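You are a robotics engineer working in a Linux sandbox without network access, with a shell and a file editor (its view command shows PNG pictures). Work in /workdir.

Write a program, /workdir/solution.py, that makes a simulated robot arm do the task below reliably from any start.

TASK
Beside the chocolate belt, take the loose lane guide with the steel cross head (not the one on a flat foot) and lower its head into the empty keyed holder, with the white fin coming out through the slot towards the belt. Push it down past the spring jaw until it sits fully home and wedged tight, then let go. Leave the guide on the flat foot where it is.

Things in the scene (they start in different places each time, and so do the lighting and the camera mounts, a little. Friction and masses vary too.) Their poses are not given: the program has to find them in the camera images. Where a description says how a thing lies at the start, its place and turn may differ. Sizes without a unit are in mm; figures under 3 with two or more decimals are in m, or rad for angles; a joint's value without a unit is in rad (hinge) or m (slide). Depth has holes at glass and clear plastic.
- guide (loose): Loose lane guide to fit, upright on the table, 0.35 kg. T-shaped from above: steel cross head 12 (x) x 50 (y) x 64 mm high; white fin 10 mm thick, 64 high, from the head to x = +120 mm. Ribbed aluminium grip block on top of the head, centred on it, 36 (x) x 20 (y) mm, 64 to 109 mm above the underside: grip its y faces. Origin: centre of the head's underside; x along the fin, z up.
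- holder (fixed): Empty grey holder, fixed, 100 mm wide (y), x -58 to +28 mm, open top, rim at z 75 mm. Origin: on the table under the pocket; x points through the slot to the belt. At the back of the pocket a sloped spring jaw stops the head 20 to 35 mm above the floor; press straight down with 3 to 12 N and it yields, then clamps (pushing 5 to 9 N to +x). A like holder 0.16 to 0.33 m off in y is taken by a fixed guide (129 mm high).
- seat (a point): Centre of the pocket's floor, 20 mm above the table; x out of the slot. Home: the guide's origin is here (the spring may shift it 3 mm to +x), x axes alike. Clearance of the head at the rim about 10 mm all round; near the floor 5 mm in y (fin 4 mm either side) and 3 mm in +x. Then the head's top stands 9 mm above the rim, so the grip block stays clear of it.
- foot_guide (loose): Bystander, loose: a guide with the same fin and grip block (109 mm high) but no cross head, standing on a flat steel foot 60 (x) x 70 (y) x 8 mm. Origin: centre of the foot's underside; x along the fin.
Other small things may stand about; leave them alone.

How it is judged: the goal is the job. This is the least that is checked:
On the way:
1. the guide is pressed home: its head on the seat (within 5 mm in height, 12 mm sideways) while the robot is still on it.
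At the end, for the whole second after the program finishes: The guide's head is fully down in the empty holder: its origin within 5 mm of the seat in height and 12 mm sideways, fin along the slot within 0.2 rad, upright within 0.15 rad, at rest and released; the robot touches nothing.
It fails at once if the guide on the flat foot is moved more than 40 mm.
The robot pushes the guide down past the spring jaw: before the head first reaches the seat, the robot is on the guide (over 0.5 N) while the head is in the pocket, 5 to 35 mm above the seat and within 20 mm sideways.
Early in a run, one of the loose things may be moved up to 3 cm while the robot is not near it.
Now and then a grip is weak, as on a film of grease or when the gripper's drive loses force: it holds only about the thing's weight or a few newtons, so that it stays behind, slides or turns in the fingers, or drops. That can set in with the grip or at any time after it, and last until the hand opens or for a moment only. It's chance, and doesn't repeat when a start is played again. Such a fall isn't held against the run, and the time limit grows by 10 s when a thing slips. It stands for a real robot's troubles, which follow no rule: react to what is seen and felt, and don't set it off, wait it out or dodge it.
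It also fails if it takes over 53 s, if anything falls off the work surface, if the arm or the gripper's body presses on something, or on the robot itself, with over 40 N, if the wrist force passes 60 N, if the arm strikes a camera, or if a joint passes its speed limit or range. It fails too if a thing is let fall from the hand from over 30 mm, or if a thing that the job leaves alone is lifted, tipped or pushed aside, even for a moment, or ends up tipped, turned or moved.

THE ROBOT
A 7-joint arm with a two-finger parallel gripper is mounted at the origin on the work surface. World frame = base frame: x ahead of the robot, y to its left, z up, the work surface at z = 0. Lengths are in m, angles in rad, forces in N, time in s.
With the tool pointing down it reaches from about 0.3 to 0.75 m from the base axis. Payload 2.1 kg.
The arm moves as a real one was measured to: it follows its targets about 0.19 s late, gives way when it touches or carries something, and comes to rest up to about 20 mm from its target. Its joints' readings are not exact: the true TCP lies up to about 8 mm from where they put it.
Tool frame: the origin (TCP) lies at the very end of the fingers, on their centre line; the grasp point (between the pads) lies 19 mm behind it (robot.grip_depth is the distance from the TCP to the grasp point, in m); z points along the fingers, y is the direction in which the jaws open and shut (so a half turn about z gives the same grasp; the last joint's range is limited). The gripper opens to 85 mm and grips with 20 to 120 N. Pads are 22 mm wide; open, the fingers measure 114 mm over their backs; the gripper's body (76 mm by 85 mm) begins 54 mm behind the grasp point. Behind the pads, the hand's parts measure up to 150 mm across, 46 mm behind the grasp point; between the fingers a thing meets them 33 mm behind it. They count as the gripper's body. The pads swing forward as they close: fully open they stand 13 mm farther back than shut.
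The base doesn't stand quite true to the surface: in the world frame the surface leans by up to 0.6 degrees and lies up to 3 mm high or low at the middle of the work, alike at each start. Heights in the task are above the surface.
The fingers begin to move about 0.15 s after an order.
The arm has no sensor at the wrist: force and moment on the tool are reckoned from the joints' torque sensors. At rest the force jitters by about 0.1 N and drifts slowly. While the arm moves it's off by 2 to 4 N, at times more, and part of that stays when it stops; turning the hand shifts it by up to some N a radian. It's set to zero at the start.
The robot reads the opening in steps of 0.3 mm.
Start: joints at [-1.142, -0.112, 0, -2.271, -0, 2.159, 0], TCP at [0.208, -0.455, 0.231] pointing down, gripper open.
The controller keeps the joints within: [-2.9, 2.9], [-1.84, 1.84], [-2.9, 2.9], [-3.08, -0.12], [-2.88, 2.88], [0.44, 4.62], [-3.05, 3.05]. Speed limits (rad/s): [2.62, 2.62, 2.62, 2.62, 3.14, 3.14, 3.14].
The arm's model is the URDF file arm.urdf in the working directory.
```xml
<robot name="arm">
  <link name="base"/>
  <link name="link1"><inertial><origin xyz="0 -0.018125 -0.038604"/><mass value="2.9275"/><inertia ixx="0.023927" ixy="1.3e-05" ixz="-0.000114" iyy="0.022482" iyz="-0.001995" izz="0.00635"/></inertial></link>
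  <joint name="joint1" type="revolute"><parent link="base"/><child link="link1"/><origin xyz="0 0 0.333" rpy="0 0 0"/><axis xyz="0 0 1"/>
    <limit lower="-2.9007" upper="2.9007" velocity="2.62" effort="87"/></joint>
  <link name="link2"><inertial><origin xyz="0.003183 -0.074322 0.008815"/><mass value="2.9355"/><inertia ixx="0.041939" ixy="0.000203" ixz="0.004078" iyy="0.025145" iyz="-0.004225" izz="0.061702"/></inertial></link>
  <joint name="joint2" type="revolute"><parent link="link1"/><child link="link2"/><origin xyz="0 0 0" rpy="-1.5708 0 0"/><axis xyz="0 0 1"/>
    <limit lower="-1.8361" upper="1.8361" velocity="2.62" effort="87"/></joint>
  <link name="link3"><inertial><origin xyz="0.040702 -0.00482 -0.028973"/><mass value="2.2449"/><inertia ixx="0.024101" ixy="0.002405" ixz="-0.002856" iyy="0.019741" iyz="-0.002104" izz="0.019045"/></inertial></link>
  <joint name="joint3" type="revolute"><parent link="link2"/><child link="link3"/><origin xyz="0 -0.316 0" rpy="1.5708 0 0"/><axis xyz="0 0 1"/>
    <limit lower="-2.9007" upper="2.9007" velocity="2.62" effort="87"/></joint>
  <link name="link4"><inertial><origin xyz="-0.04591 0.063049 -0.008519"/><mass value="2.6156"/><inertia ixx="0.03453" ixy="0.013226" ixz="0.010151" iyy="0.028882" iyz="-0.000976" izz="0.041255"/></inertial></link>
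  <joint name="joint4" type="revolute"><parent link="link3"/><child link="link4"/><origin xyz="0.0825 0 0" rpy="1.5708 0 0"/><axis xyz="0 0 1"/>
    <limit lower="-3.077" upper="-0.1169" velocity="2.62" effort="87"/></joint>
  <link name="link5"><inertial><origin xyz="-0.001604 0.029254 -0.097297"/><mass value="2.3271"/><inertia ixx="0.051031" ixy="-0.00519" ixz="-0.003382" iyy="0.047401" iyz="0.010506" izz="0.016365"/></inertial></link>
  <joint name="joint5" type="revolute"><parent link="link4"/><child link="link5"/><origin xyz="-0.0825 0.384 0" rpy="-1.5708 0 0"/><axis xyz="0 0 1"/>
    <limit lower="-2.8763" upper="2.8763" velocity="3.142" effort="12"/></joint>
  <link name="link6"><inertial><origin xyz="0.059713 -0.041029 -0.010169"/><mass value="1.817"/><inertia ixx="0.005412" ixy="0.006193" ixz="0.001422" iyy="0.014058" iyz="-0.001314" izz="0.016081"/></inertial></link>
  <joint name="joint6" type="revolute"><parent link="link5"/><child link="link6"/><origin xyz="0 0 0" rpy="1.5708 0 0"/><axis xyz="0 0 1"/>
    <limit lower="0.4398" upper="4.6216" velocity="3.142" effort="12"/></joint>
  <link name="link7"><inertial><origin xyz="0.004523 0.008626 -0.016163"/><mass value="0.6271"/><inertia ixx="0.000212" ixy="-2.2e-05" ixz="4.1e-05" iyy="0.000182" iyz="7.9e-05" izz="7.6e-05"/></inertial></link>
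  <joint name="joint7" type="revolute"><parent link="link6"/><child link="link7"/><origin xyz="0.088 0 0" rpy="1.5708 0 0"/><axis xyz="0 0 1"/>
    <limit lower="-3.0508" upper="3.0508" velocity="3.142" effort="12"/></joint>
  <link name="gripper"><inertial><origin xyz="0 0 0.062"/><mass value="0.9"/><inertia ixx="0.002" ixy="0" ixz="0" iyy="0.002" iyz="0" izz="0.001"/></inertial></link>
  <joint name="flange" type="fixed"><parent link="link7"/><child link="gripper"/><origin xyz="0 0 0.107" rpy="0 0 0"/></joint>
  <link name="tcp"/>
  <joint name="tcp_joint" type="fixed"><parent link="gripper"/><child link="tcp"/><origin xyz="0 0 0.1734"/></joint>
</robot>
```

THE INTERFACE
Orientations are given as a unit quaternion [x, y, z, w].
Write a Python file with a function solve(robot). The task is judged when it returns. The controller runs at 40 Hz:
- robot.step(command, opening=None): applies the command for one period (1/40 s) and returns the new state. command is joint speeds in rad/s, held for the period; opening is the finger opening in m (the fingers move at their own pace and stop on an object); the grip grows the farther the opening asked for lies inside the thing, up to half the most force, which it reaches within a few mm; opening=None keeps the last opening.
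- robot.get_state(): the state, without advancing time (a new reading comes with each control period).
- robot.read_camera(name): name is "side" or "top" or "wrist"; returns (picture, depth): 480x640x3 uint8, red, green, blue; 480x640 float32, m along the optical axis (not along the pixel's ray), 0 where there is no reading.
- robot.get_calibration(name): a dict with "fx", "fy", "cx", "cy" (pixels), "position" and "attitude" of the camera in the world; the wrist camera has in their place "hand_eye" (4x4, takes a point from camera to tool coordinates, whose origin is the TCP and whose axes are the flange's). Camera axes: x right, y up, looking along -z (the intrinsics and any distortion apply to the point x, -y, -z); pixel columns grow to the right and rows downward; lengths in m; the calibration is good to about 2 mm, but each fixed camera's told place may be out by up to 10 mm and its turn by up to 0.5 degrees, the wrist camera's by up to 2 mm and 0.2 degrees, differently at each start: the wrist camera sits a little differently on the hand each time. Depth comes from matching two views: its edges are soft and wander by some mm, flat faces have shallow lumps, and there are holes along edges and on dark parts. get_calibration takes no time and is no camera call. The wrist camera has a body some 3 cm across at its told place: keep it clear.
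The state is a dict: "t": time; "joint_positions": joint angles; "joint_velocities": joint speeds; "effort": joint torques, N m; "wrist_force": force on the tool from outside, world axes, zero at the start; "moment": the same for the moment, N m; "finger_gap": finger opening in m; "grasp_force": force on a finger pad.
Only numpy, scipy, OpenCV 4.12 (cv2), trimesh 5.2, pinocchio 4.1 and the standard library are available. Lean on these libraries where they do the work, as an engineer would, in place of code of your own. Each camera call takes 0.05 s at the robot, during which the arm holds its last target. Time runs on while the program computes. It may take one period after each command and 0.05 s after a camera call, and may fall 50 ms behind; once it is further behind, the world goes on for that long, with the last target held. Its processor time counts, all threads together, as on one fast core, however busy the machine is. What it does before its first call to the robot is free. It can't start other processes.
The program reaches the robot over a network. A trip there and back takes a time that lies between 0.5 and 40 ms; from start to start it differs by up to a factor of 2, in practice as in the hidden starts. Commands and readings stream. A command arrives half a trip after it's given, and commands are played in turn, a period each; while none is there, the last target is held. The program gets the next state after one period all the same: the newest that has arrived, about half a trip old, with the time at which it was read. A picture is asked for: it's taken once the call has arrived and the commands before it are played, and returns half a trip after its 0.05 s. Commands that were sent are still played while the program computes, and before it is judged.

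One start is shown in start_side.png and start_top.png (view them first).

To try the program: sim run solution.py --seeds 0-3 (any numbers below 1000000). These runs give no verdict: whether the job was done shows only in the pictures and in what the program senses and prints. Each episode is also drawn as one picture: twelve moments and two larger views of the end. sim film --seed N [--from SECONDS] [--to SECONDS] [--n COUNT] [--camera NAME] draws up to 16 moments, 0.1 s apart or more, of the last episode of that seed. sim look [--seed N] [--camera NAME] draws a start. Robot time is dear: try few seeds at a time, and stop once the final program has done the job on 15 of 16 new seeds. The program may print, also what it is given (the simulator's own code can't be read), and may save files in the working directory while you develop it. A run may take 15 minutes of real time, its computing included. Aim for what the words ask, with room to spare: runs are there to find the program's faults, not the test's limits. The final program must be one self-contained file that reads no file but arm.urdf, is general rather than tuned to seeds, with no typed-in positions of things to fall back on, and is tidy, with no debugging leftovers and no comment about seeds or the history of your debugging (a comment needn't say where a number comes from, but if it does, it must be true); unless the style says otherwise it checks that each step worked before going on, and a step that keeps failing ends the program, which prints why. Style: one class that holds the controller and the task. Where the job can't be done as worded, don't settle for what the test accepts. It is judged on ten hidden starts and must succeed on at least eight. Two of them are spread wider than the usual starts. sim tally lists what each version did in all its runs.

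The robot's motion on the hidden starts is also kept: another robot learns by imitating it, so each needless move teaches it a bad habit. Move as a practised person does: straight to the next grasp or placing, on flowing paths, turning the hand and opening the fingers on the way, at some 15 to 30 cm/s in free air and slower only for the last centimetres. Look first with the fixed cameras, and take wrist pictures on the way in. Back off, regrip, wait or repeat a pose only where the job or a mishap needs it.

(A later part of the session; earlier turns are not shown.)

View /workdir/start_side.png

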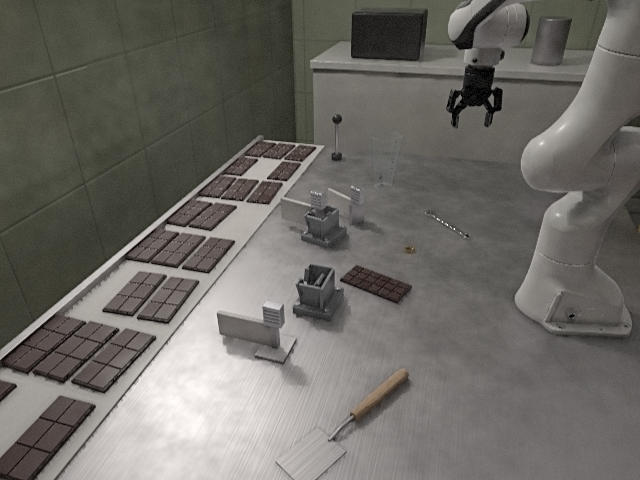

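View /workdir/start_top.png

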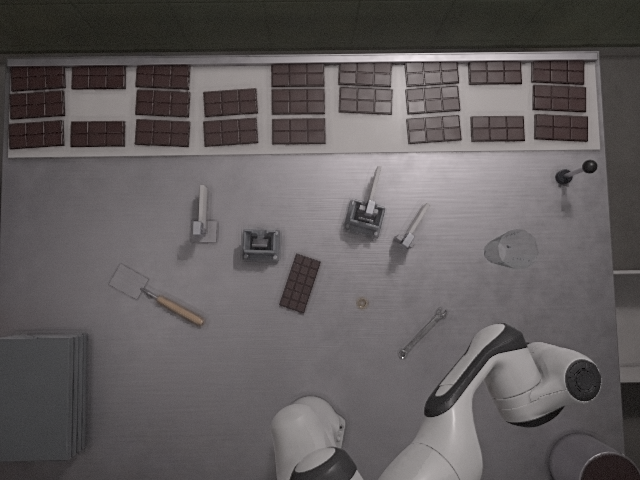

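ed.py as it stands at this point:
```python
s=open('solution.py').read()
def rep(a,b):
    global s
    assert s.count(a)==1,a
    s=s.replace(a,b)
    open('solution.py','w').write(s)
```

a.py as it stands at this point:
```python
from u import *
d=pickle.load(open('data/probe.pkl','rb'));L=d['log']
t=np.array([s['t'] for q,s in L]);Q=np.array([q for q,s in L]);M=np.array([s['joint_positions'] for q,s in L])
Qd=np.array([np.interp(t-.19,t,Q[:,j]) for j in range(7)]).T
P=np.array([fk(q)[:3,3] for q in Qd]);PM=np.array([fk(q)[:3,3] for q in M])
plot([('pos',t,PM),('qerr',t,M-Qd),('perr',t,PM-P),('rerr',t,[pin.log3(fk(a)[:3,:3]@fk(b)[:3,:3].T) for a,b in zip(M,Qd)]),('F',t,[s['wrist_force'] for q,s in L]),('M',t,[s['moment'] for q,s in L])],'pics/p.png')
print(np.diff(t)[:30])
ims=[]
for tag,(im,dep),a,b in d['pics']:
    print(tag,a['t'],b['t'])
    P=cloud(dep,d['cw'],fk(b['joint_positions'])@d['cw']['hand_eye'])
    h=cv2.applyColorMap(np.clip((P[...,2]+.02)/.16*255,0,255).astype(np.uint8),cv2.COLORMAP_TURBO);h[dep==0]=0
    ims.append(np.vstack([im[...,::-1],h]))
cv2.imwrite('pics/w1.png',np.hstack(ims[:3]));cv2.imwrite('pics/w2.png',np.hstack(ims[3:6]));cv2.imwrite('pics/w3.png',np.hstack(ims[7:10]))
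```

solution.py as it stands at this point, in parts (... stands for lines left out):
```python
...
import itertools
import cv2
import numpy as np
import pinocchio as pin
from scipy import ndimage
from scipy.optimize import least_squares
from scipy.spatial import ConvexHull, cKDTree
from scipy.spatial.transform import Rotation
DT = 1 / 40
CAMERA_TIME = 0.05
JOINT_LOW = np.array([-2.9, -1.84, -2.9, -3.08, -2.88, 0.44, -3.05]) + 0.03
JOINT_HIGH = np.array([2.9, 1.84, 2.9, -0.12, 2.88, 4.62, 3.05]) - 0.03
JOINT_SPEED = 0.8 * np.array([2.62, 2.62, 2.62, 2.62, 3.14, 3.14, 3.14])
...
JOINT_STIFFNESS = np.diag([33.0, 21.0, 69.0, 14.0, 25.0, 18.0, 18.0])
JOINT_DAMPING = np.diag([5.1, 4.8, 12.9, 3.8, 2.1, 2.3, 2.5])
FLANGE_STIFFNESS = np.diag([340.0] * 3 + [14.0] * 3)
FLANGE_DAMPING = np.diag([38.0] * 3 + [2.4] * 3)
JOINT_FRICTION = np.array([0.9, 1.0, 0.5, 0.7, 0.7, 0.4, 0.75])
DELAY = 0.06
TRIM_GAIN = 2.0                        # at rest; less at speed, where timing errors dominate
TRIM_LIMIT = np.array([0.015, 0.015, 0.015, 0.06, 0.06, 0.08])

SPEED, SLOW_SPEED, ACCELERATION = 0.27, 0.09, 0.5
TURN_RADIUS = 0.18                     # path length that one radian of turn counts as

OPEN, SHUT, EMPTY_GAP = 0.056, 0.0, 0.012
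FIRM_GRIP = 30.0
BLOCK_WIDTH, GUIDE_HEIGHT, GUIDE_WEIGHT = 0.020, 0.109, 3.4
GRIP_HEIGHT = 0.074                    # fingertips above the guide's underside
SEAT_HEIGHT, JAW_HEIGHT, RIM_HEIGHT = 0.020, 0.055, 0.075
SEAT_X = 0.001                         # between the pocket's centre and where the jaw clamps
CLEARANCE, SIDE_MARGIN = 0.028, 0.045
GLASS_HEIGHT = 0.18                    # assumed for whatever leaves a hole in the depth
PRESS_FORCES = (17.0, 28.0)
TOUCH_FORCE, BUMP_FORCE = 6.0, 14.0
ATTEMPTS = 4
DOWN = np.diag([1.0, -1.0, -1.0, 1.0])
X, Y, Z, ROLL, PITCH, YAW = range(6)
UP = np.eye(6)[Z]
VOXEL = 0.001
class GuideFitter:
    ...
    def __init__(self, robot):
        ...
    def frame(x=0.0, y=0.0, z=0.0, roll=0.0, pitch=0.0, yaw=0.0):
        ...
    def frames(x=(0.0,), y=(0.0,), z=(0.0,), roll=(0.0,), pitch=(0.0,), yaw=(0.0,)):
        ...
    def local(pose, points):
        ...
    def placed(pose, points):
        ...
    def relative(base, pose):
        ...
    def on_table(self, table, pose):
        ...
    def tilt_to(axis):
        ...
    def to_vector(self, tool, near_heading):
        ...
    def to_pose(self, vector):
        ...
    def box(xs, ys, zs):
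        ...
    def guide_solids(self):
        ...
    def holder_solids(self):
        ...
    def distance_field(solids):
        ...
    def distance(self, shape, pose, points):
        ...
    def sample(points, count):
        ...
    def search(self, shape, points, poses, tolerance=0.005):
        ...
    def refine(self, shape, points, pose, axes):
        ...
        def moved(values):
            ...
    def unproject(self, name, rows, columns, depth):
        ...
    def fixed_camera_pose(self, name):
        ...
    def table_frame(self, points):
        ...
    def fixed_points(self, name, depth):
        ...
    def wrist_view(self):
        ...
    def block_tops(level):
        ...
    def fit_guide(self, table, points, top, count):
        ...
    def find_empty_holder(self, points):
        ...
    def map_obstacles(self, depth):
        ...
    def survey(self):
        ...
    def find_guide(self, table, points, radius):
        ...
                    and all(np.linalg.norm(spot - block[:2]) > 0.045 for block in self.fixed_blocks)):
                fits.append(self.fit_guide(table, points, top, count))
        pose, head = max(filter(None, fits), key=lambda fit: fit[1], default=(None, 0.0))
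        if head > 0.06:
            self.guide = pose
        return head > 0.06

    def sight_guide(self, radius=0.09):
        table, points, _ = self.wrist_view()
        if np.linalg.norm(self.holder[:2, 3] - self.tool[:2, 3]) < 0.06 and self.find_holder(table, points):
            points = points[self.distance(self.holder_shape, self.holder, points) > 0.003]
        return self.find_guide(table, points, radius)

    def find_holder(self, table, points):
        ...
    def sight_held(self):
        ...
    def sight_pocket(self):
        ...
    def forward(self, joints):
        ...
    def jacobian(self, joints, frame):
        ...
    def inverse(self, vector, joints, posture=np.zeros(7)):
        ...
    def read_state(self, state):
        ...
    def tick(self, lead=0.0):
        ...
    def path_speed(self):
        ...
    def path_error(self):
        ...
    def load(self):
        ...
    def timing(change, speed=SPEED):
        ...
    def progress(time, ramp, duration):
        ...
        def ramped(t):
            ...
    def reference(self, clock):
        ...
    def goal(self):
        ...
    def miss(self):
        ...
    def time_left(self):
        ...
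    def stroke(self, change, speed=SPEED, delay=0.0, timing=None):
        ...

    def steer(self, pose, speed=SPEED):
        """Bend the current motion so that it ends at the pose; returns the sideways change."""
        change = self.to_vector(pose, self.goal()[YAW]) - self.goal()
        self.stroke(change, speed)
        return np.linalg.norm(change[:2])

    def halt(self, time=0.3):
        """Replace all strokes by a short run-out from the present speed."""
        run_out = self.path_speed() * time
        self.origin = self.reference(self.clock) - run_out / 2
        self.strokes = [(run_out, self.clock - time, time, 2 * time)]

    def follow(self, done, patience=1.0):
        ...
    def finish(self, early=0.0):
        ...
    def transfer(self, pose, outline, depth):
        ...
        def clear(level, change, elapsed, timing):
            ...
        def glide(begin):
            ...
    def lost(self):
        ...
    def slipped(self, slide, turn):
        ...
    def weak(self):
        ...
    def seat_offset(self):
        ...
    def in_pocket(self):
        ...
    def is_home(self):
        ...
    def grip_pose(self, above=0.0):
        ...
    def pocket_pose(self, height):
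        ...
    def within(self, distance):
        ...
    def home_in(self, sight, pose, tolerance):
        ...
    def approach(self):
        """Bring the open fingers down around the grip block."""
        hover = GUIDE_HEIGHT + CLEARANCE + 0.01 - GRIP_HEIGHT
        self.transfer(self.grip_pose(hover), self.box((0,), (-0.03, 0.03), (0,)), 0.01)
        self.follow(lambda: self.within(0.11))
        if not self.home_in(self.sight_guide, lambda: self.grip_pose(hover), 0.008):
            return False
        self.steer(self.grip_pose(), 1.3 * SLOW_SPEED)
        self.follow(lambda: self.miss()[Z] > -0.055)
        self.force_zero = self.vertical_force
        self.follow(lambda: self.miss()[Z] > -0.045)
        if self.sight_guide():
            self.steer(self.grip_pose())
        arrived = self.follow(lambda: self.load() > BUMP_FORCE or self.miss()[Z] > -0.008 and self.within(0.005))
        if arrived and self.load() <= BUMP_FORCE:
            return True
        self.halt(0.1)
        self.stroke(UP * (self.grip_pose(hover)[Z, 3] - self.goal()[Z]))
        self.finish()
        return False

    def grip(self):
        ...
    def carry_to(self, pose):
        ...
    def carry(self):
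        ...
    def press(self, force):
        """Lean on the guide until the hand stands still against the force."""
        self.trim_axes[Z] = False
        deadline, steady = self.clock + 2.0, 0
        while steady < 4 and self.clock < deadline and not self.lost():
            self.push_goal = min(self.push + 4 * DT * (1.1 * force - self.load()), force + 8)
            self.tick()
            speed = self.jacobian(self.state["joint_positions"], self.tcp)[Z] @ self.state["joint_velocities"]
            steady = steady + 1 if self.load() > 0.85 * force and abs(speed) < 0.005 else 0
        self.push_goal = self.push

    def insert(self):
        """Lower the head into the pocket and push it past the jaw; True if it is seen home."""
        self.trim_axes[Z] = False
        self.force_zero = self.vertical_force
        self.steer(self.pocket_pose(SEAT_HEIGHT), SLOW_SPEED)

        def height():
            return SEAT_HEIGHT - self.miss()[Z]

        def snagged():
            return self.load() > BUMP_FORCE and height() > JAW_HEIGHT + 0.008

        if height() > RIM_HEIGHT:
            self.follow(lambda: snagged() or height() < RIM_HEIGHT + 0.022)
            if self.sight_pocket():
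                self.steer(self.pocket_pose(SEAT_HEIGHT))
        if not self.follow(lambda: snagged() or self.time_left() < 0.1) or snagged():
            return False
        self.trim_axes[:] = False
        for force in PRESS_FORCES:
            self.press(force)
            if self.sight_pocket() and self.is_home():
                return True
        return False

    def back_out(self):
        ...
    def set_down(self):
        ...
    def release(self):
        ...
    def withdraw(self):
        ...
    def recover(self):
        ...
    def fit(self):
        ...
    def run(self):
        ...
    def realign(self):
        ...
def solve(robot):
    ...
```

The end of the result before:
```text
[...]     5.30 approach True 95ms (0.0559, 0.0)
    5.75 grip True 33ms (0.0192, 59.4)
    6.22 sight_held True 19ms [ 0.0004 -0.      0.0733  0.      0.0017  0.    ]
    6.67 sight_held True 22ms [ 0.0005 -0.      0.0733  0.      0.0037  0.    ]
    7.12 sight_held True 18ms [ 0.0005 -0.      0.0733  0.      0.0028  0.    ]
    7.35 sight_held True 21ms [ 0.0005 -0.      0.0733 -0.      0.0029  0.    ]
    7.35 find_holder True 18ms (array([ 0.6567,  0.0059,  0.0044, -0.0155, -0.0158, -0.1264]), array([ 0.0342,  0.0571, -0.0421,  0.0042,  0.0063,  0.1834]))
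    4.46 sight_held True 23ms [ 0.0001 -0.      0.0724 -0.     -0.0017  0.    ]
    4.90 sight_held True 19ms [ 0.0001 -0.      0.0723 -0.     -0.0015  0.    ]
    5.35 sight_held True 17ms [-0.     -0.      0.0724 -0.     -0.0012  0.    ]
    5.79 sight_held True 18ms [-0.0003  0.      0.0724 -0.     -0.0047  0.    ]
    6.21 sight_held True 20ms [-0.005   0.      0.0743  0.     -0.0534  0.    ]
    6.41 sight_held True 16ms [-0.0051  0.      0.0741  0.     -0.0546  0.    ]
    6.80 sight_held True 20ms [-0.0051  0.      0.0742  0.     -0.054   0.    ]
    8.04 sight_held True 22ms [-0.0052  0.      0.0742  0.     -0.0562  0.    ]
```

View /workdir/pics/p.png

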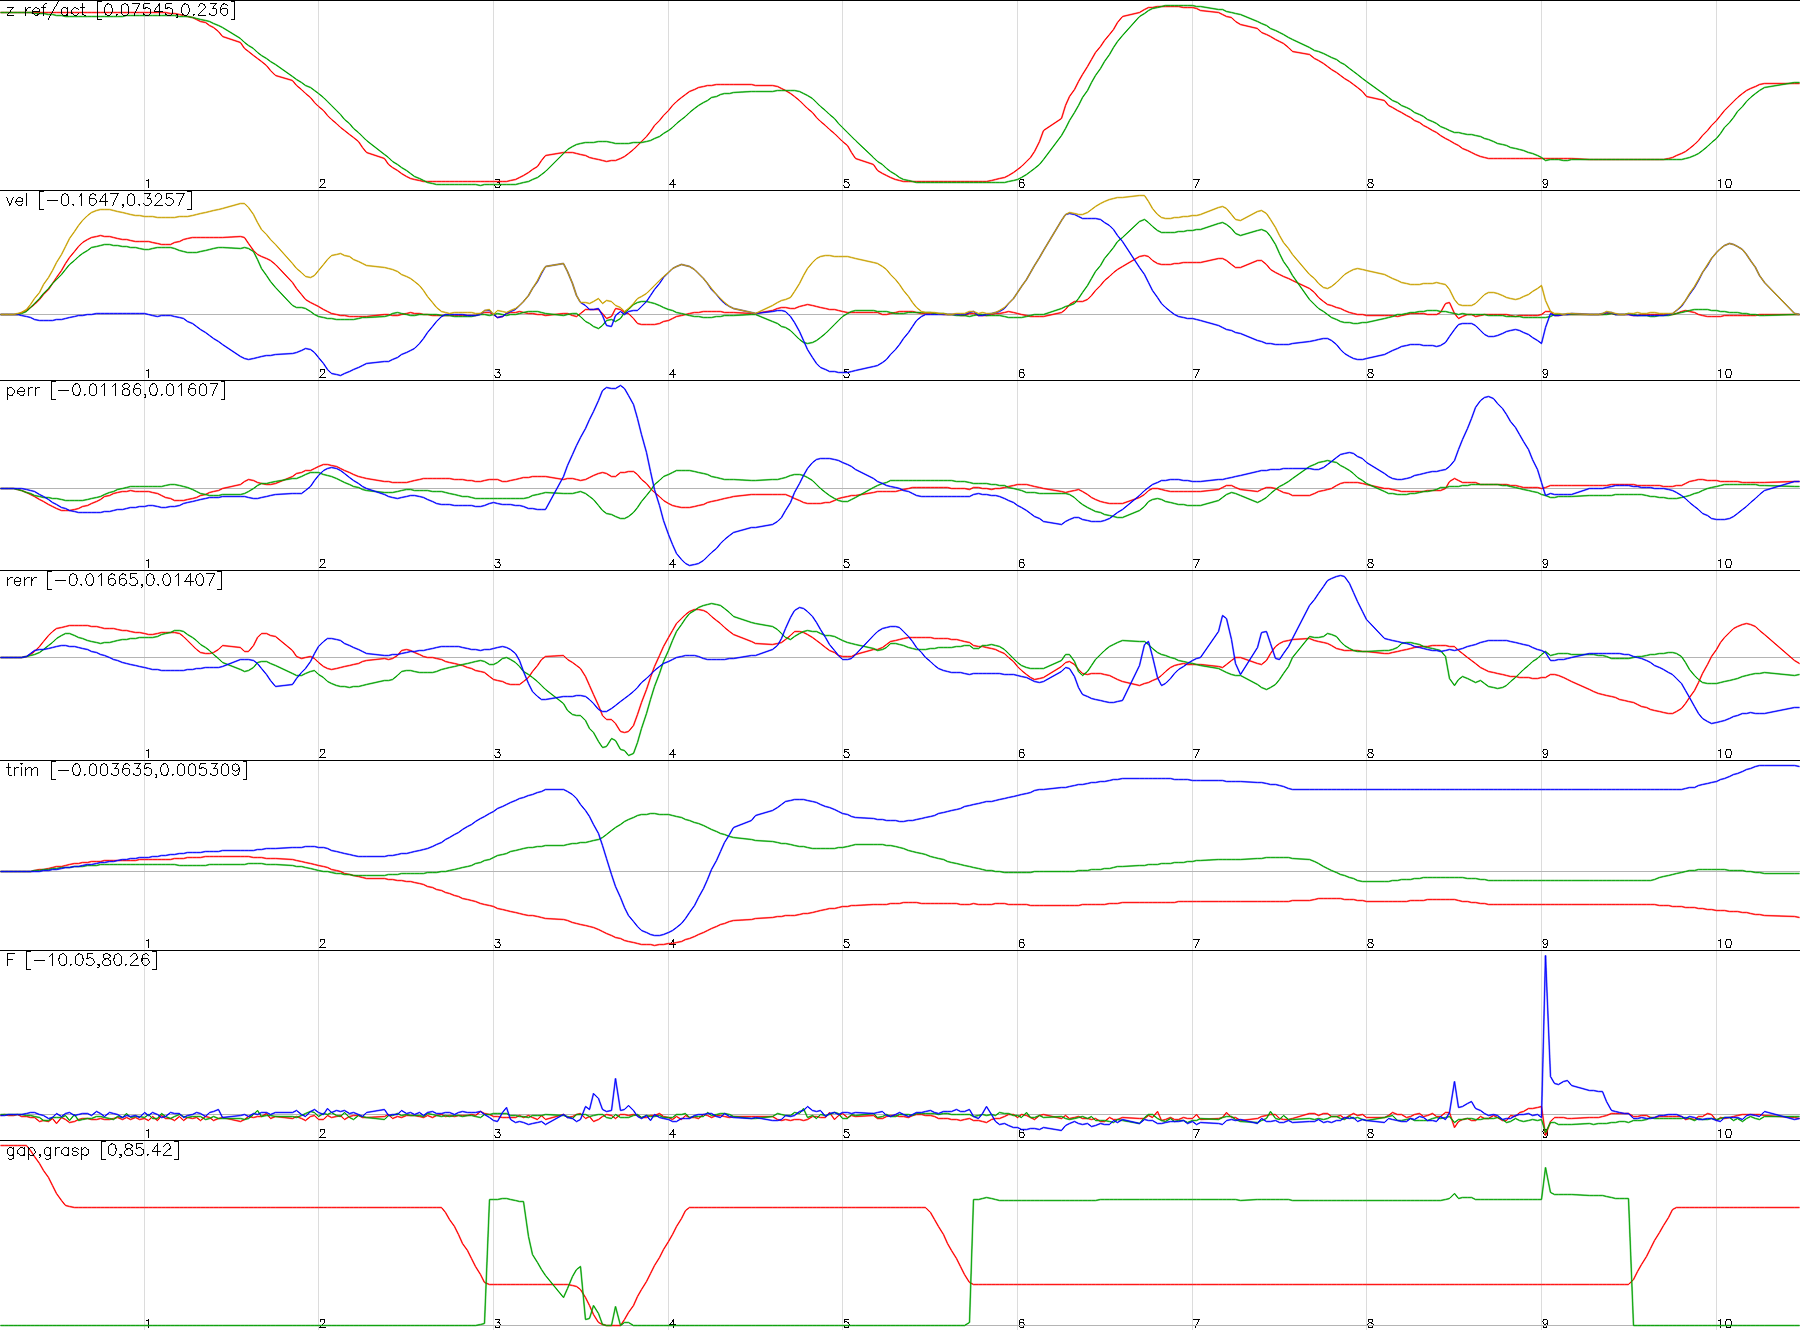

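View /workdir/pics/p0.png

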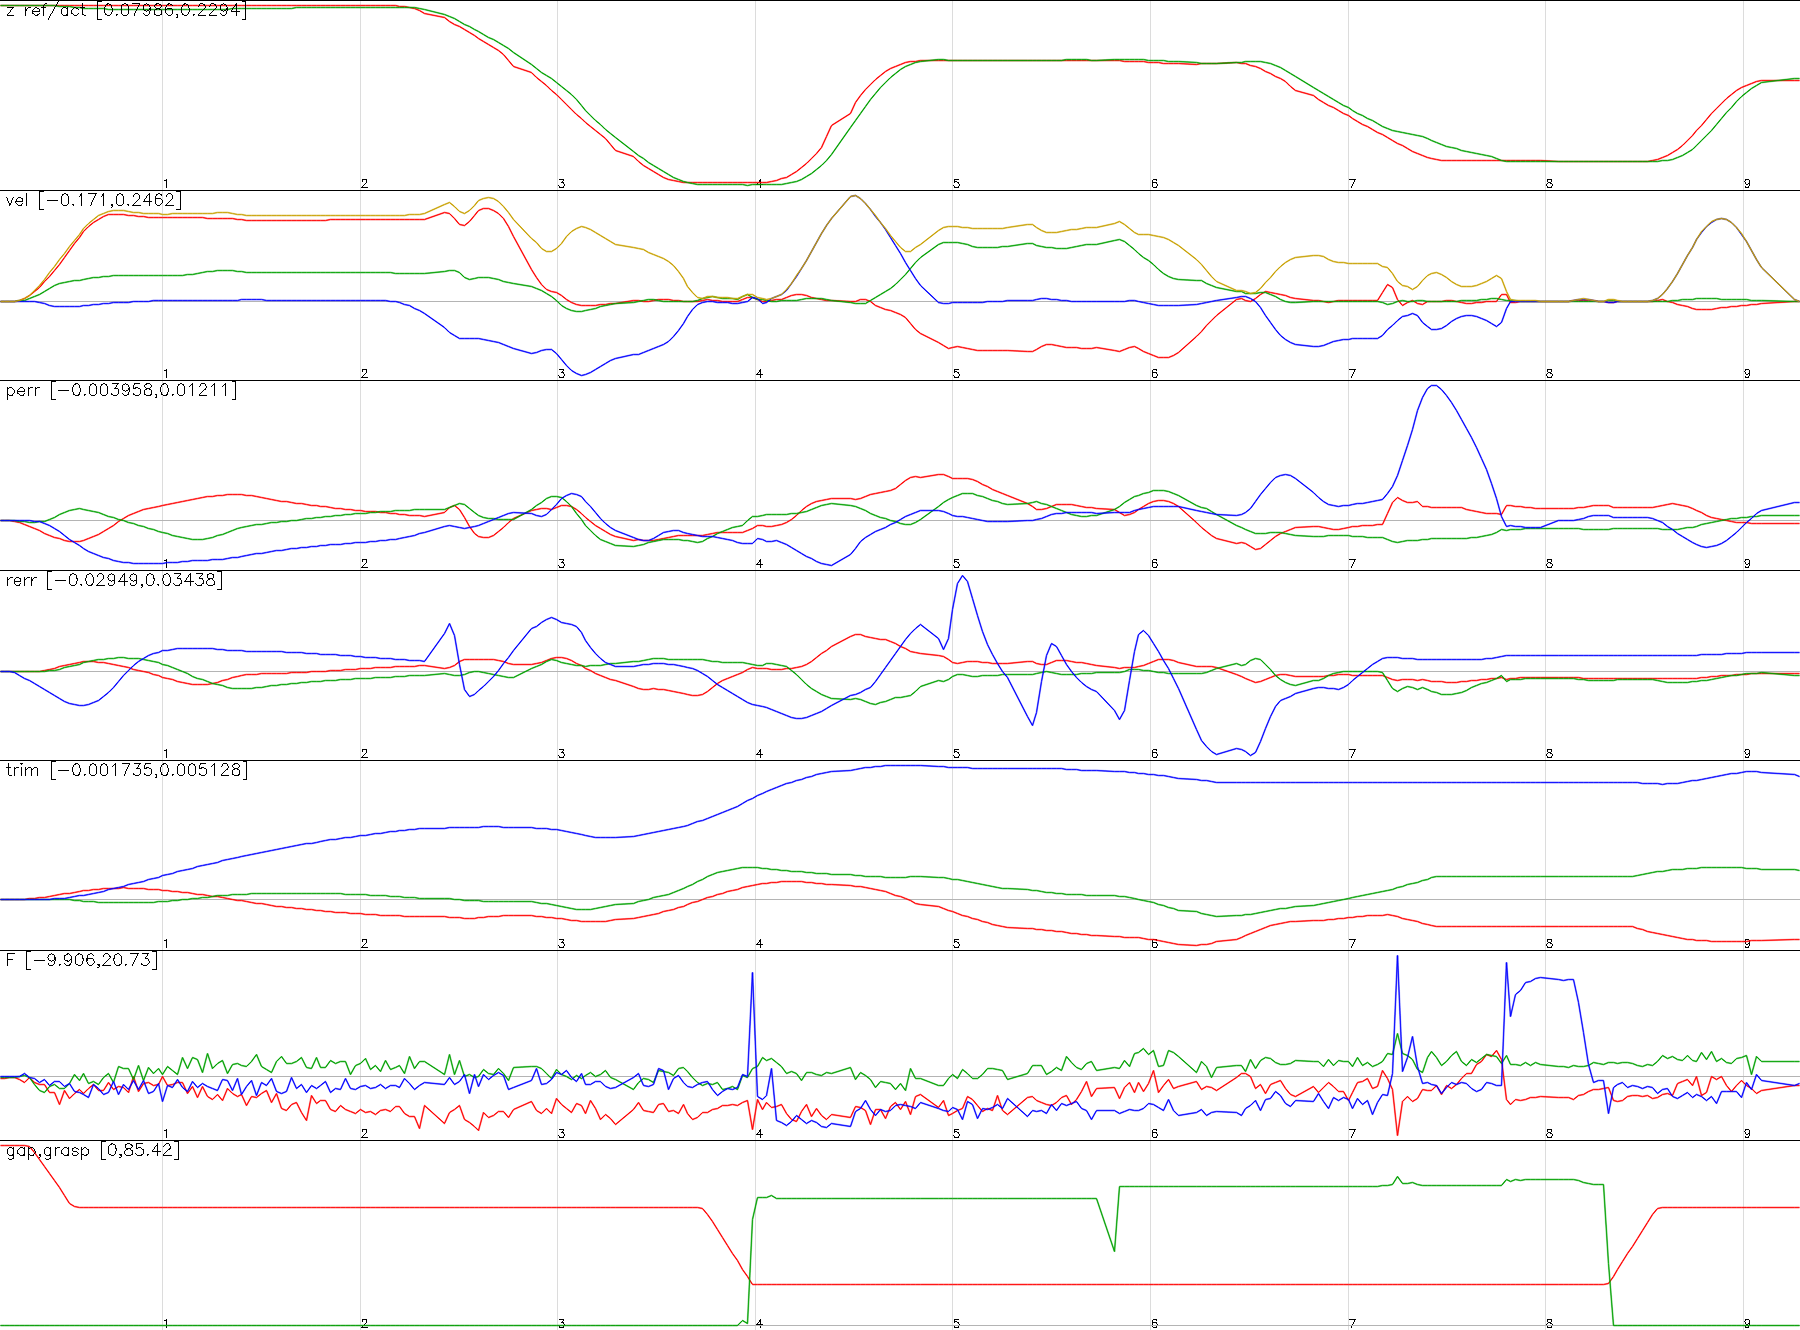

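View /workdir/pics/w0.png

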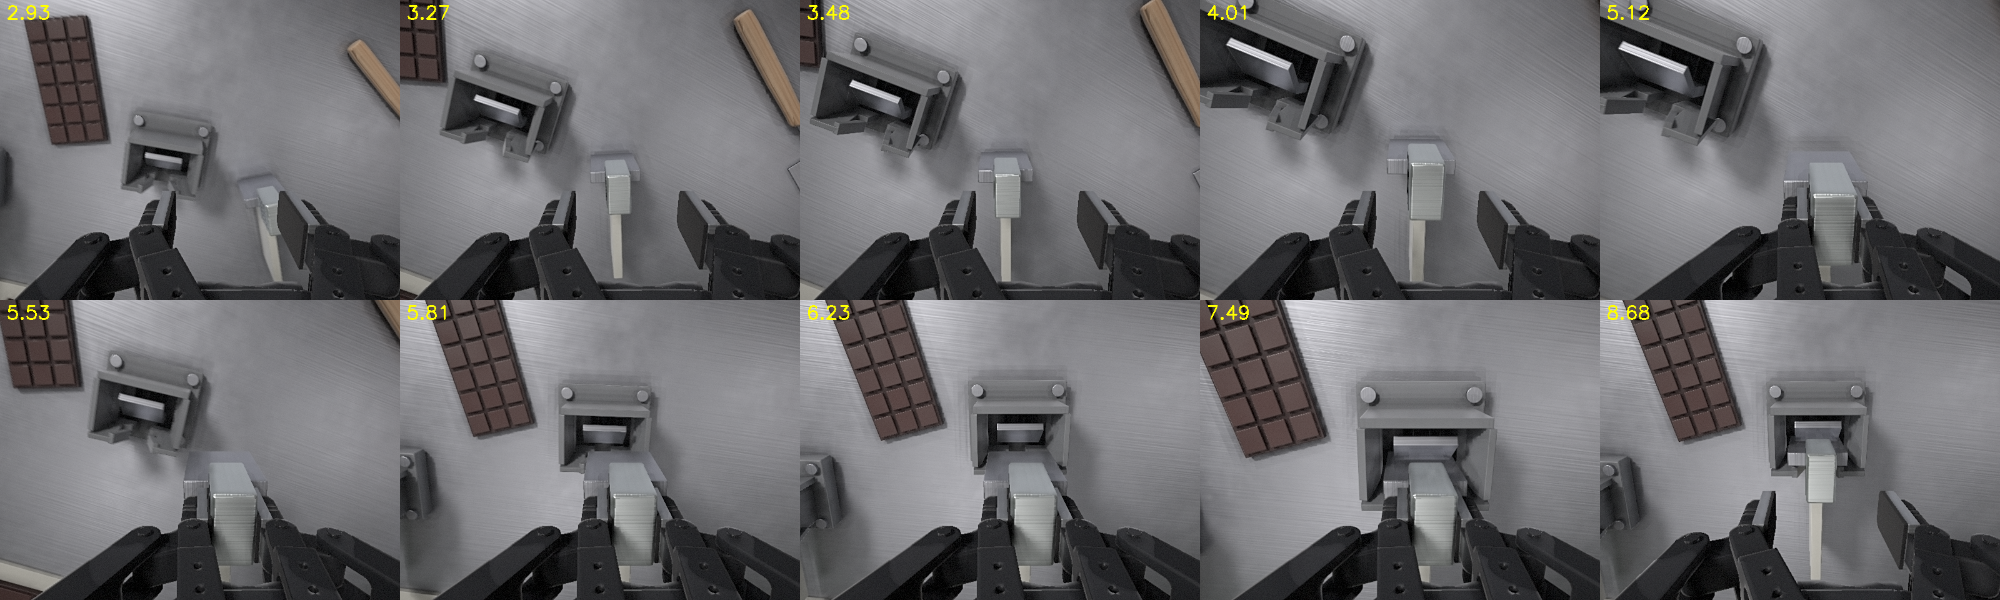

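```bash
cd /workdir; python3 - <<'E'
from ed import rep
rep("SPEED, SLOW_SPEED, ACCELERATION = 0.27, 0.09, 0.5","SPEED, SLOW_SPEED, CREEP_SPEED, ACCELERATION = 0.27, 0.11, 0.04, 0.5")
rep("1.3 * SLOW_SPEED","SLOW_SPEED")
rep('''        self.steer(self.pocket_pose(SEAT_HEIGHT), SLOW_SPEED)

''','''        self.lower(self.pocket_pose(SEAT_HEIGHT), JAW_HEIGHT - SEAT_HEIGHT, SLOW_SPEED)

''')
rep('''    def halt(self''','''    def lower(self, pose, last, speed):
        """Steer down to the pose, creeping over the last stretch."""
        last = np.clip(self.goal()[Z] - pose[Z, 3], 0, last)
        self.steer(self.frame(z=last) @ pose, speed)
        _, _, ramp, duration = self.strokes[-1]
        self.stroke(-UP * last, CREEP_SPEED, delay=duration - ramp)

    def halt(self''')
rep('''            self.push_goal = min(self.push + 4 * DT * (1.1 * force - self.load()), force + 8)
            self.tick()
            speed = self.jacobian(self.state["joint_positions"], self.tcp)[Z] @ self.state["joint_velocities"]
            steady = steady + 1 if self.load() > 0.85 * force and abs(speed) < 0.005 else 0
''','''            speed = abs(self.jacobian(self.state["joint_positions"], self.tcp)[Z] @ self.state["joint_velocities"])
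            rate = 3 * (1.1 * force - self.load()) * (1 - speed / CREEP_SPEED)
            self.push_goal = min(self.push + rate * DT, force + 8)
            self.tick()
            steady = steady + 1 if self.load() > 0.85 * force and speed < 0.005 else 0
''')
rep('''        if np.linalg.norm(self.holder[:2, 3] - self.tool[:2, 3]) < 0.06 and self.find_holder(table, points):
            points = points[self.distance(self.holder_shape, self.holder, points) > 0.003]
        return self.find_guide(table, points, radius)
''','''        """Update the free guide from a wrist picture, and the holder too if the guide is at it."""
        table, points, _ = self.wrist_view()
        if not self.find_guide(table, points[self.distance(self.holder_shape, self.holder, points) > 0.003], radius):
            return False
        if np.linalg.norm(self.seat_offset()[:2]) < 0.05:
            self.find_holder(table, points[self.distance(self.guide_shape, self.guide, points) > 0.004])
        return True
''')
rep('''radius=0.09):
        table, points, _ = self.wrist_view()
''','''radius=0.09):
''')
E
cat > fault.py <<'E'
_F={}
def _fault(s,o):
    g=s.g;t=g.state['t'];k='%04x'%(_zl.crc32(s.cal['top']['position'].tobytes())&0xffff)
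    mode,when=PLAN.get(k,(None,0))
    if g.held is not None and 't0' not in _F: _F['t0']=t
    if mode and 't0' in _F and t>_F['t0']+when and 'done' not in _F:
        if 'on' not in _F: _F['on']=t;print(f'{t:.2f} FAULT',mode,g.tool[:3,3])
        if o==OPEN: _F['done']=1
        elif mode=='drop' and t<_F['on']+.12: return .026
        elif mode=='weak': return .0199
    return o
E
(cat solution.py harness.py fault.py; echo "PLAN={'629b':('drop',1.2),'57b6':('drop',1.4),'c2fe':('weak',1.0),'113d':('drop',2.6),'d650':('drop',1.3),'647e':('drop',1.0)}") > dev.py; sim run dev.py --seeds 3-8 > o.txt; grep -Ev "sight_held|find_holder|survey" o.txt
```

```text
seed 3: stopped at 19.74 s: the program stopped with an error, or used up its computing time (19.74 s, 0.57 s of it while the program computed)
  peaks (forces smoothed over 0.04 s; joint_speed as a share of its limit): {'wrist_N': 10.48, 'joint_speed': 0.64}
  printed:
    Traceback (most recent call last):
      File "/workdir/dev.py", line 874, in solve
        _pk.dump(dict(log=r.log,pics=r.pics,cal=r.cal),open(f'data/r_{k}.pkl','wb'))
        ~~~~~~~~^^^^^^^^^^^^^^^^^^^^^^^^^^^^^^^^^^^^^^^^^^^^^^^^^^^^^^^^^^^^^^^^^^^^
    OSError: [Errno 27] File too large
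    3.57 sight_guide True 18ms (array([ 0.5703,  0.3837,  0.0045,  0.0107,  0.0176, -2.8837]), array([ 0.0269,  0.0664, -0.0655, -0.0031,  0.001 ,  0.3568]))
    3.98 sight_guide True 19ms (array([ 0.5713,  0.3805,  0.0047,  0.0095,  0.0182, -2.8914]), array([ 0.0028, -0.002 , -0.0186, -0.004 , -0.0015, -0.0109]))
    4.50 sight_guide True 19ms (array([ 0.5697,  0.3811,  0.0055,  0.0084,  0.0178, -2.8855]), array([-0.0009,  0.001 , -0.0286,  0.0028, -0.0007, -0.0047]))
    4.70 approach True 291ms (0.0559, 0.0)
    5.15 grip True 31ms (0.0195, 59.5)
    6.37 FAULT drop [0.5753 0.2928 0.2354]
    6.57 carry False 148ms (0.0219, 0.0)
    6.85 press False 0ms (np.float64(0.3), np.float64(-3.4), array([-0.0012,  0.0059, -0.0233, -0.0066,  0.0086,  0.0594]))
    6.85 set_down False 40ms (0.0116, 0.0)
    7.53 sight_guide False 13ms (array([ 0.5877,  0.1994,  0.1765, -0.0187,  0.0043,  2.2751]), array([ 0.0038, -0.0024,  0.0049, -0.0013, -0.0097, -0.004 ]))
    8.43 sight_guide False 16ms (array([ 0.5877,  0.1994,  0.1765, -0.0187,  0.0043,  2.2751]), array([-0.0021, -0.0022, -0.0004, -0.0042,  0.0013, -0.0063]))
    8.43 recover False 256ms (0.0559, 0.0)
    11.37 sight_guide False 59ms (array([ 0.6134,  0.1294,  0.0239,  0.2474, -0.1005, -2.2979]), array([ 0.0044, -0.0115, -0.1196, -0.057 , -0.0276, -1.1656]))
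    12.07 sight_guide False 17ms (array([ 0.6134,  0.1294,  0.0239,  0.2474, -0.1005, -2.2979]), array([ 0.0035, -0.0005, -0.0657, -0.0098,  0.0032, -0.122 ]))
    12.28 sight_guide False 16ms (array([ 0.6134,  0.1294,  0.0239,  0.2474, -0.1005, -2.2979]), array([ 0.0035,  0.0007, -0.028 , -0.0013,  0.0067,  0.0317]))
    12.28 approach False 315ms (0.0559, 0.0)
    12.88 sight_guide False 15ms (array([ 0.6134,  0.1294,  0.0239,  0.2474, -0.1005, -2.2979]), array([ 0.0045, -0.0006, -0.0003, -0.0029,  0.0045,  0.0227]))
    13.98 sight_guide False 16ms (array([ 0.6134,  0.1294,  0.0239,  0.2474, -0.1005, -2.2979]), array([-0.0034,  0.0004,  0.0004,  0.0039,  0.0005, -0.0089]))
    13.98 recover False 244ms (0.0559, 0.0)
    14.39 sight_guide False 18ms (array([ 0.57  ,  0.1394,  0.0228, -0.3308, -0.2055, -1.8496]), array([ 0.0241, -0.0094, -0.1266,  0.1436,  0.4944,  0.4209]))
    15.00 sight_guide False 20ms (array([ 0.57  ,  0.1394,  0.0228, -0.3308, -0.2055, -1.8496]), array([ 0.0254,  0.0021, -0.0444,  0.0429,  0.0299,  0.0617]))
    15.21 sight_guide False 17ms (array([ 0.57  ,  0.1394,  0.0228, -0.3308, -0.2055, -1.8496]), array([ 0.0034,  0.0003, -0.0166,  0.0031, -0.0201, -0.0195]))
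    15.21 approach False 101ms (0.0559, 0.0)
    15.81 sight_guide False 18ms (array([ 0.57  ,  0.1394,  0.0228, -0.3308, -0.2055, -1.8496]), array([-0.0009,  0.0015, -0.0021,  0.0032,  0.0005, -0.0067]))
    16.94 sight_guide False 19ms (array([ 0.57  ,  0.1394,  0.0228, -0.3308, -0.2055, -1.8496]), array([-0.0025, -0.0003,  0.0005,  0.0031,  0.0049, -0.0043]))
    16.94 recover False 246ms (0.0559, 0.0)
    17.34 sight_guide False 15ms (array([ 0.5921,  0.1555,  0.0768, -0.2184, -0.1258, -1.8753]), array([-0.0004,  0.0101, -0.0656,  0.0435, -0.1328, -0.0191]))
    17.55 sight_guide False 17ms (array([ 0.5921,  0.1555,  0.0768, -0.2184, -0.1258, -1.8753]), array([-0.0391, -0.0038, -0.0929, -0.0053,  0.0475, -0.003 ]))
    18.05 sight_guide False 16ms (array([ 0.5921,  0.1555,  0.0768, -0.2184, -0.1258, -1.8753]), array([ 0.0043,  0.0032,  0.0189,  0.0053, -0.0381,  0.0156]))
    18.05 approach False 88ms (0.0559, 0.0)
    18.65 sight_guide False 13ms (array([ 0.5921,  0.1555,  0.0768, -0.2184, -0.1258, -1.8753]), array([ 0.0035, -0.    , -0.0048, -0.0052, -0.0063,  0.011 ]))
    19.53 sight_guide False 15ms (array([ 0.5921,  0.1555,  0.0768, -0.2184, -0.1258, -1.8753]), array([ 0.0027, -0.0019, -0.0074, -0.0052, -0.0032,  0.0052]))
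    19.53 recover False 215ms (0.0559, 0.0)
    Stopped: gave up after 4 tries; in the last, the fingers could not be brought around the guide
    log 629b
seed 4: ran (7.55 s, 0.09 s of it while the program computed)
  peaks (forces smoothed over 0.04 s; joint_speed as a share of its limit): {'wrist_N': 5.98, 'joint_speed': 0.23}
  printed:
    1.24 sight_guide True 19ms (array([ 0.4682, -0.3552,  0.0028, -0.0202, -0.0026, -0.0091]), array([ 0.0671,  0.0296, -0.0643, -0.0039, -0.0001,  0.2922]))
    1.60 sight_guide True 19ms (array([ 0.4687, -0.3547,  0.0035, -0.0202, -0.0049, -0.0104]), array([ 0.004 , -0.0001, -0.0218, -0.0068,  0.0027,  0.0108]))
    2.13 sight_guide True 22ms (array([ 0.4689, -0.354 ,  0.0035, -0.0187, -0.0066, -0.0106]), array([-0.001 , -0.0005, -0.0274, -0.0017,  0.0037, -0.0022]))
    2.33 approach True 168ms (0.0559, 0.0)
    2.78 grip True 30ms (0.0195, 59.0)
    4.19 FAULT drop [ 0.5271 -0.1529  0.2307]
    4.39 carry False 166ms (0.0219, 0.0)
    4.62 press False 0ms (np.float64(1.1), np.float64(-3.4), array([-0.0051, -0.0076, -0.0078,  0.0012,  0.0141,  0.0133]))
    4.62 set_down False 37ms (0.0088, 0.0)
    5.29 sight_guide False 13ms (array([ 0.5471, -0.0529,  0.1712, -0.0082, -0.0164, -0.1218]), array([ 0.0024, -0.0004,  0.0009,  0.0023, -0.0053, -0.0002]))
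    6.09 sight_guide False 13ms (array([ 0.5471, -0.0529,  0.1712, -0.0082, -0.0164, -0.1218]), array([-0.    , -0.0001,  0.002 ,  0.0014, -0.0043,  0.0015]))
    Stopped: no upright guide with a cross head can be seen
    log 57b6
seed 5: ran (16.37 s, 0.16 s of it while the program computed)
  peaks (forces smoothed over 0.04 s; joint_speed as a share of its limit): {'wrist_N': 15.75, 'joint_speed': 0.31}
  printed:
    3.05 sight_guide True 19ms (array([ 0.5765,  0.2204,  0.0025, -0.0085, -0.0177, -0.2073]), array([ 0.0362,  0.0652, -0.066 , -0.0068,  0.0003,  0.0913]))
    3.39 sight_guide True 19ms (array([ 0.5771,  0.2201,  0.0039, -0.0054, -0.0197, -0.2108]), array([ 0.0038,  0.0035, -0.0251, -0.0082, -0.0076,  0.0101]))
    3.93 sight_guide True 19ms (array([ 0.5763,  0.2215,  0.004 , -0.0037, -0.0192, -0.2062]), array([ 0.0003, -0.0006, -0.0288, -0.0025, -0.0005,  0.    ]))
    4.13 approach True 271ms (0.0559, 0.0)
    4.56 grip True 26ms (0.0195, 53.0)
    5.58 FAULT weak [0.5698 0.132  0.232 ]
    5.78 carry False 122ms (0.0198, 10.1)
    7.57 press False 29ms (np.float64(10.0), np.float64(5.5), array([ 0.0008, -0.0003, -0.0004,  0.0026,  0.0004,  0.003 ]))
    7.68 set_down True 133ms (0.0201, 7.5)
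    8.03 release False 21ms (0.0383, 0.0)
    8.41 realign True 21ms (0.0559, 0.0)
    8.83 grip True 23ms (0.0195, 52.3)
    10.83 carry True 245ms (0.0195, 58.9)
    13.68 press False 115ms (np.float64(15.9), np.float64(17.2), array([ 0.0055, -0.0026,  0.0089, -0.0154, -0.0215, -0.0034]))
    13.79 is_home True 0ms [ 0.0019  0.0015 -0.0004  0.0127 -0.0207  0.0056]
    13.79 insert True 295ms (0.0195, 68.7)
    14.22 release False 35ms (0.0377, 0.0)
    14.94 sight_guide True 72ms (array([ 0.5433, -0.2028,  0.0242, -0.0169, -0.0105, -0.0769]), array([ 0.0004, -0.0015, -0.0001, -0.0059,  0.002 , -0.005 ]))
    15.06 is_home True 0ms [ 0.0019  0.0025 -0.0003 -0.0019 -0.0004 -0.0023]
    The guide is home and released.
    log c2fe
seed 6: ran (19.05 s, 0.07 s of it while the program computed)
  peaks (forces smoothed over 0.04 s; joint_speed as a share of its limit): {'wrist_N': 33.31, 'joint_speed': 0.33}
  printed:
    1.70 sight_guide True 18ms (array([ 0.5407, -0.2422,  0.0064,  0.0027, -0.0204, -1.4456]), array([ 0.0571,  0.0371, -0.0636, -0.0017,  0.0006, -0.0527]))
    2.00 sight_guide True 19ms (array([ 0.5422, -0.2442,  0.0084,  0.0052, -0.0194, -1.4476]), array([ 0.0032,  0.0053, -0.0243, -0.0101, -0.0015,  0.0091]))
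    2.56 sight_guide True 23ms (array([ 0.544 , -0.2419,  0.0075,  0.0067, -0.0189, -1.444 ]), array([-0.0012, -0.0004, -0.0269,  0.0012,  0.0024,  0.0039]))
    2.76 approach True 201ms (0.0559, 0.0)
    3.21 grip True 27ms (0.0192, 60.6)
    5.54 carry True 278ms (0.0192, 60.6)
    5.82 FAULT drop [0.5699 0.2039 0.1761]
    7.08 press False 9ms (np.float64(16.9), np.float64(-3.1), array([-0.0008, -0.0019, -0.0267,  0.0111,  0.0078, -0.005 ]))
    7.21 is_home False 0ms [-0.0006  0.0003  0.0029 -0.0095  0.1288 -0.0063]
    7.56 press False 35ms (np.float64(26.7), np.float64(8.0), array([-0.0002, -0.0017, -0.0262,  0.0081,  0.0045,  0.008 ]))
    7.69 is_home False 0ms [-0.0007  0.0005  0.0028 -0.0084  0.1262 -0.0147]
    7.69 insert False 302ms (0.0179, 63.5)
    8.07 release False 37ms (0.0377, 0.0)
    8.44 realign True 36ms (0.0559, 0.0)
    8.89 grip True 43ms (0.0192, 60.4)
    10.07 press False 54ms (np.float64(17.9), np.float64(17.8), array([ 0.003 , -0.002 , -0.0025,  0.0026,  0.009 ,  0.002 ]))
    10.20 is_home False 0ms [ 0.0023  0.0011  0.0003 -0.0036 -0.1303 -0.004 ]
    10.50 press False 28ms (np.float64(26.2), np.float64(25.0), array([ 0.0032, -0.002 , -0.0023,  0.0036,  0.0088,  0.0037]))
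    10.63 is_home False 0ms [ 0.0025  0.0012  0.0004 -0.0038 -0.1335 -0.0082]
    10.63 insert False 236ms (0.0192, 64.7)
    11.13 release False 51ms (0.0386, 0.0)
    11.51 realign True 40ms (0.0559, 0.0)
    11.96 grip True 47ms (0.0192, 58.7)
    13.16 press False 63ms (np.float64(17.6), np.float64(18.6), array([ 0.001 , -0.0002, -0.0027, -0.0013, -0.0161,  0.001 ]))
    13.29 is_home False 0ms [-0.0008  0.0001  0.0032  0.0001  0.14   -0.0021]
    13.62 press False 39ms (np.float64(27.2), np.float64(27.3), array([ 0.0013, -0.0001, -0.0023, -0.0013, -0.0163,  0.001 ]))
    13.75 is_home False 0ms [-0.0009  0.0001  0.0031  0.0006  0.1393 -0.0025]
    13.75 insert False 267ms (0.0192, 63.6)
    14.25 release False 57ms (0.0386, 0.0)
    14.62 realign True 43ms (0.0559, 0.0)
    15.07 grip True 52ms (0.0192, 60.6)
    16.25 press False 59ms (np.float64(18.3), np.float64(16.4), array([ 0.0035,  0.0001, -0.003 ,  0.0027,  0.0111,  0.0012]))
    16.38 is_home False 0ms [ 0.0022 -0.0007  0.0004 -0.0033 -0.1443  0.0025]
    16.71 press False 37ms (np.float64(27.2), np.float64(24.6), array([ 0.0036,  0.0001, -0.0027,  0.0029,  0.0106,  0.0012]))
    16.84 is_home False 0ms [ 0.0022 -0.0006  0.0004 -0.0034 -0.1424  0.0035]
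    16.84 insert False 261ms (0.0192, 65.1)
    17.34 release False 60ms (0.0386, 0.0)
    17.72 realign True 46ms (0.0559, 0.0)
    Stopped: gave up after 4 tries; in the last, the guide slipped or would not go home
    log 113d
seed 7: ran (15.45 s, 0.42 s of it while the program computed)
  peaks (forces smoothed over 0.04 s; joint_speed as a share of its limit): {'wrist_N': 5.73, 'joint_speed': 0.65}
  printed:
    3.43 sight_guide True 19ms (array([ 0.4836,  0.3546,  0.0041, -0.0183, -0.01  ,  0.7986]), array([ 0.0248,  0.0663, -0.0658, -0.0054, -0.0035,  0.1602]))
    3.69 sight_guide True 23ms (array([ 0.4853,  0.3537,  0.0045, -0.0175, -0.012 ,  0.8146]), array([-0.0013,  0.0033, -0.0319, -0.0106, -0.0194,  0.049 ]))
    4.25 sight_guide True 26ms (array([ 0.4829,  0.3571,  0.0048, -0.0139, -0.0146,  0.7933]), array([-0.0005, -0.0029, -0.0255, -0.0032, -0.0007, -0.0029]))
    4.42 approach True 318ms (0.0559, 0.0)
    4.88 grip True 33ms (0.0195, 59.2)
    6.28 FAULT drop [0.5227 0.1559 0.2346]
    6.47 carry False 178ms (0.0207, 0.0)
    6.71 press False 0ms (np.float64(-0.5), np.float64(-3.4), array([-0.0026,  0.0046, -0.0125,  0.0024,  0.0178, -0.0023]))
    6.71 set_down False 36ms (0.0088, 0.0)
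    7.39 sight_guide False 15ms (array([ 0.5344,  0.0502,  0.1738, -0.0067, -0.0169,  0.1997]), array([ 0.0029,  0.0024,  0.0023,  0.0056, -0.0099, -0.0076]))
    8.25 sight_guide False 51ms (array([ 0.5344,  0.0502,  0.1738, -0.0067, -0.0169,  0.1997]), array([-0.0018,  0.0009,  0.0009,  0.003 ,  0.0033, -0.0084]))
    8.25 recover False 238ms (0.0559, 0.0)
    8.57 sight_guide False 17ms (array([ 0.4973,  0.0509,  0.0272, -0.0289, -0.2332,  0.9684]), array([-0.0727, -0.0315, -0.1145,  0.1768, -0.1472,  0.761 ]))
    9.30 sight_guide False 18ms (array([ 0.4973,  0.0509,  0.0272, -0.0289, -0.2332,  0.9684]), array([-0.0068, -0.0048, -0.0494,  0.0109, -0.0131,  0.0707]))
    9.51 sight_guide False 18ms (array([ 0.4973,  0.0509,  0.0272, -0.0289, -0.2332,  0.9684]), array([ 0.003 , -0.0015, -0.0169, -0.0093,  0.0016, -0.0189]))
    9.51 approach False 105ms (0.0559, 0.0)
    10.12 sight_guide False 59ms (array([ 0.4973,  0.0509,  0.0272, -0.0289, -0.2332,  0.9684]), array([ 0.0023, -0.0023,  0.0002, -0.0079, -0.0022, -0.0011]))
    11.28 sight_guide False 16ms (array([ 0.4973,  0.0509,  0.0272, -0.0289, -0.2332,  0.9684]), array([-0.0009, -0.0005, -0.0005, -0.0016, -0.0001,  0.0022]))
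    11.28 recover False 249ms (0.0559, 0.0)
    11.58 sight_guide False 48ms (array([ 0.4752,  0.0723,  0.0299,  0.3404, -0.2422,  0.7072]), array([ 0.0069, -0.0127, -0.1207,  0.2338,  0.2033, -0.2211]))
    11.94 sight_guide False 17ms (array([ 0.4752,  0.0723,  0.0299,  0.3404, -0.2422,  0.7072]), array([ 0.0032, -0.0063, -0.0874,  0.1015,  0.0835, -0.0865]))
    12.15 sight_guide False 15ms (array([ 0.4752,  0.0723,  0.0299,  0.3404, -0.2422,  0.7072]), array([-0.0001,  0.0028, -0.0413,  0.0047,  0.0009,  0.0007]))
    12.15 approach False 107ms (0.0559, 0.0)
    12.76 sight_guide False 15ms (array([ 0.4752,  0.0723,  0.0299,  0.3404, -0.2422,  0.7072]), array([ 0.0013, -0.0009, -0.001 , -0.0015, -0.0026, -0.0012]))
    13.87 sight_guide False 48ms (array([ 0.4752,  0.0723,  0.0299,  0.3404, -0.2422,  0.7072]), array([-0.0025, -0.0003,  0.0006,  0.0004,  0.0006,  0.0019]))
    Stopped: no upright guide with a cross head can be seen
    log d650
seed 8: ran (12.14 s, 0.32 s of it while the program computed)
  peaks (forces smoothed over 0.04 s; joint_speed as a share of its limit): {'wrist_N': 19.92, 'joint_speed': 0.31}
  printed:
    2.94 sight_guide True 19ms (array([ 0.4845,  0.2377,  0.0046, -0.0161, -0.0084,  0.5082]), array([ 0.0257,  0.0647, -0.0663, -0.0033, -0.0017,  0.1527]))
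    3.33 sight_guide True 20ms (array([ 0.4856,  0.2421,  0.0046, -0.0144, -0.0114,  0.5084]), array([ 0.0048, -0.0027, -0.0203, -0.0078, -0.0034,  0.0054]))
    3.88 sight_guide True 20ms (array([ 0.4853,  0.2435,  0.0045, -0.0124, -0.0125,  0.508 ]), array([-0.0008, -0.003 , -0.0259, -0.0041, -0.0017, -0.0003]))
    4.06 approach True 265ms (0.0559, 0.0)
    4.51 grip True 30ms (0.0195, 58.4)
    5.53 FAULT drop [0.4859 0.1453 0.1804]
    5.68 carry True 160ms (0.0195, 58.6)
    6.12 insert False 76ms (0.0, 0.0)
    6.79 sight_guide True 70ms (array([ 0.4914,  0.115 ,  0.0248, -0.0136, -0.0145,  0.1136]), array([ 0.0016,  0.0006,  0.0019,  0.0033, -0.001 ,  0.0019]))
    6.79 recover False 97ms (0.0559, 0.0)
    6.99 sight_guide True 63ms (array([ 0.4912,  0.1154,  0.0249, -0.0135, -0.0136,  0.1299]), array([-0.0011,  0.0005,  0.0087, -0.0002, -0.0012, -0.0158]))
    7.58 sight_guide True 66ms (array([ 0.4913,  0.1154,  0.0247, -0.0123, -0.0154,  0.1357]), array([ 0.0016, -0.0001, -0.0253, -0.0024, -0.0043, -0.0039]))
    7.74 approach True 173ms (0.0559, 0.0)
    8.19 grip True 29ms (0.0192, 59.0)
    9.39 press False 46ms (np.float64(17.1), np.float64(18.4), array([-0.0008,  0.0002,  0.0008,  0.0031,  0.0001, -0.0048]))
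    9.52 is_home True 0ms [ 0.0022 -0.0009 -0.0003 -0.0043 -0.0023  0.0109]
    9.52 insert True 138ms (0.0192, 62.4)
    9.97 release False 33ms (0.0389, 0.0)
    10.70 sight_guide True 72ms (array([ 0.4914,  0.1155,  0.024 , -0.0122, -0.0134,  0.1254]), array([0.001 , 0.0006, 0.0001, 0.0046, 0.0061, 0.0026]))
    10.81 is_home True 0ms [ 0.0041 -0.0006 -0.0002 -0.0029  0.0007 -0.0244]
    The guide is home and released.
    log 647e
seed 3 drawn, picture: /workdir/pics/film_24_3.png
seed 4 drawn, picture: /workdir/pics/film_24_4.png
seed 5 drawn, picture: /workdir/pics/film_24_5.png
seed 6 drawn, picture: /workdir/pics/film_24_6.png
seed 7 drawn, picture: /workdir/pics/film_24_7.png
seed 8 drawn, picture: /workdir/pics/film_24_8.png
6 run
```

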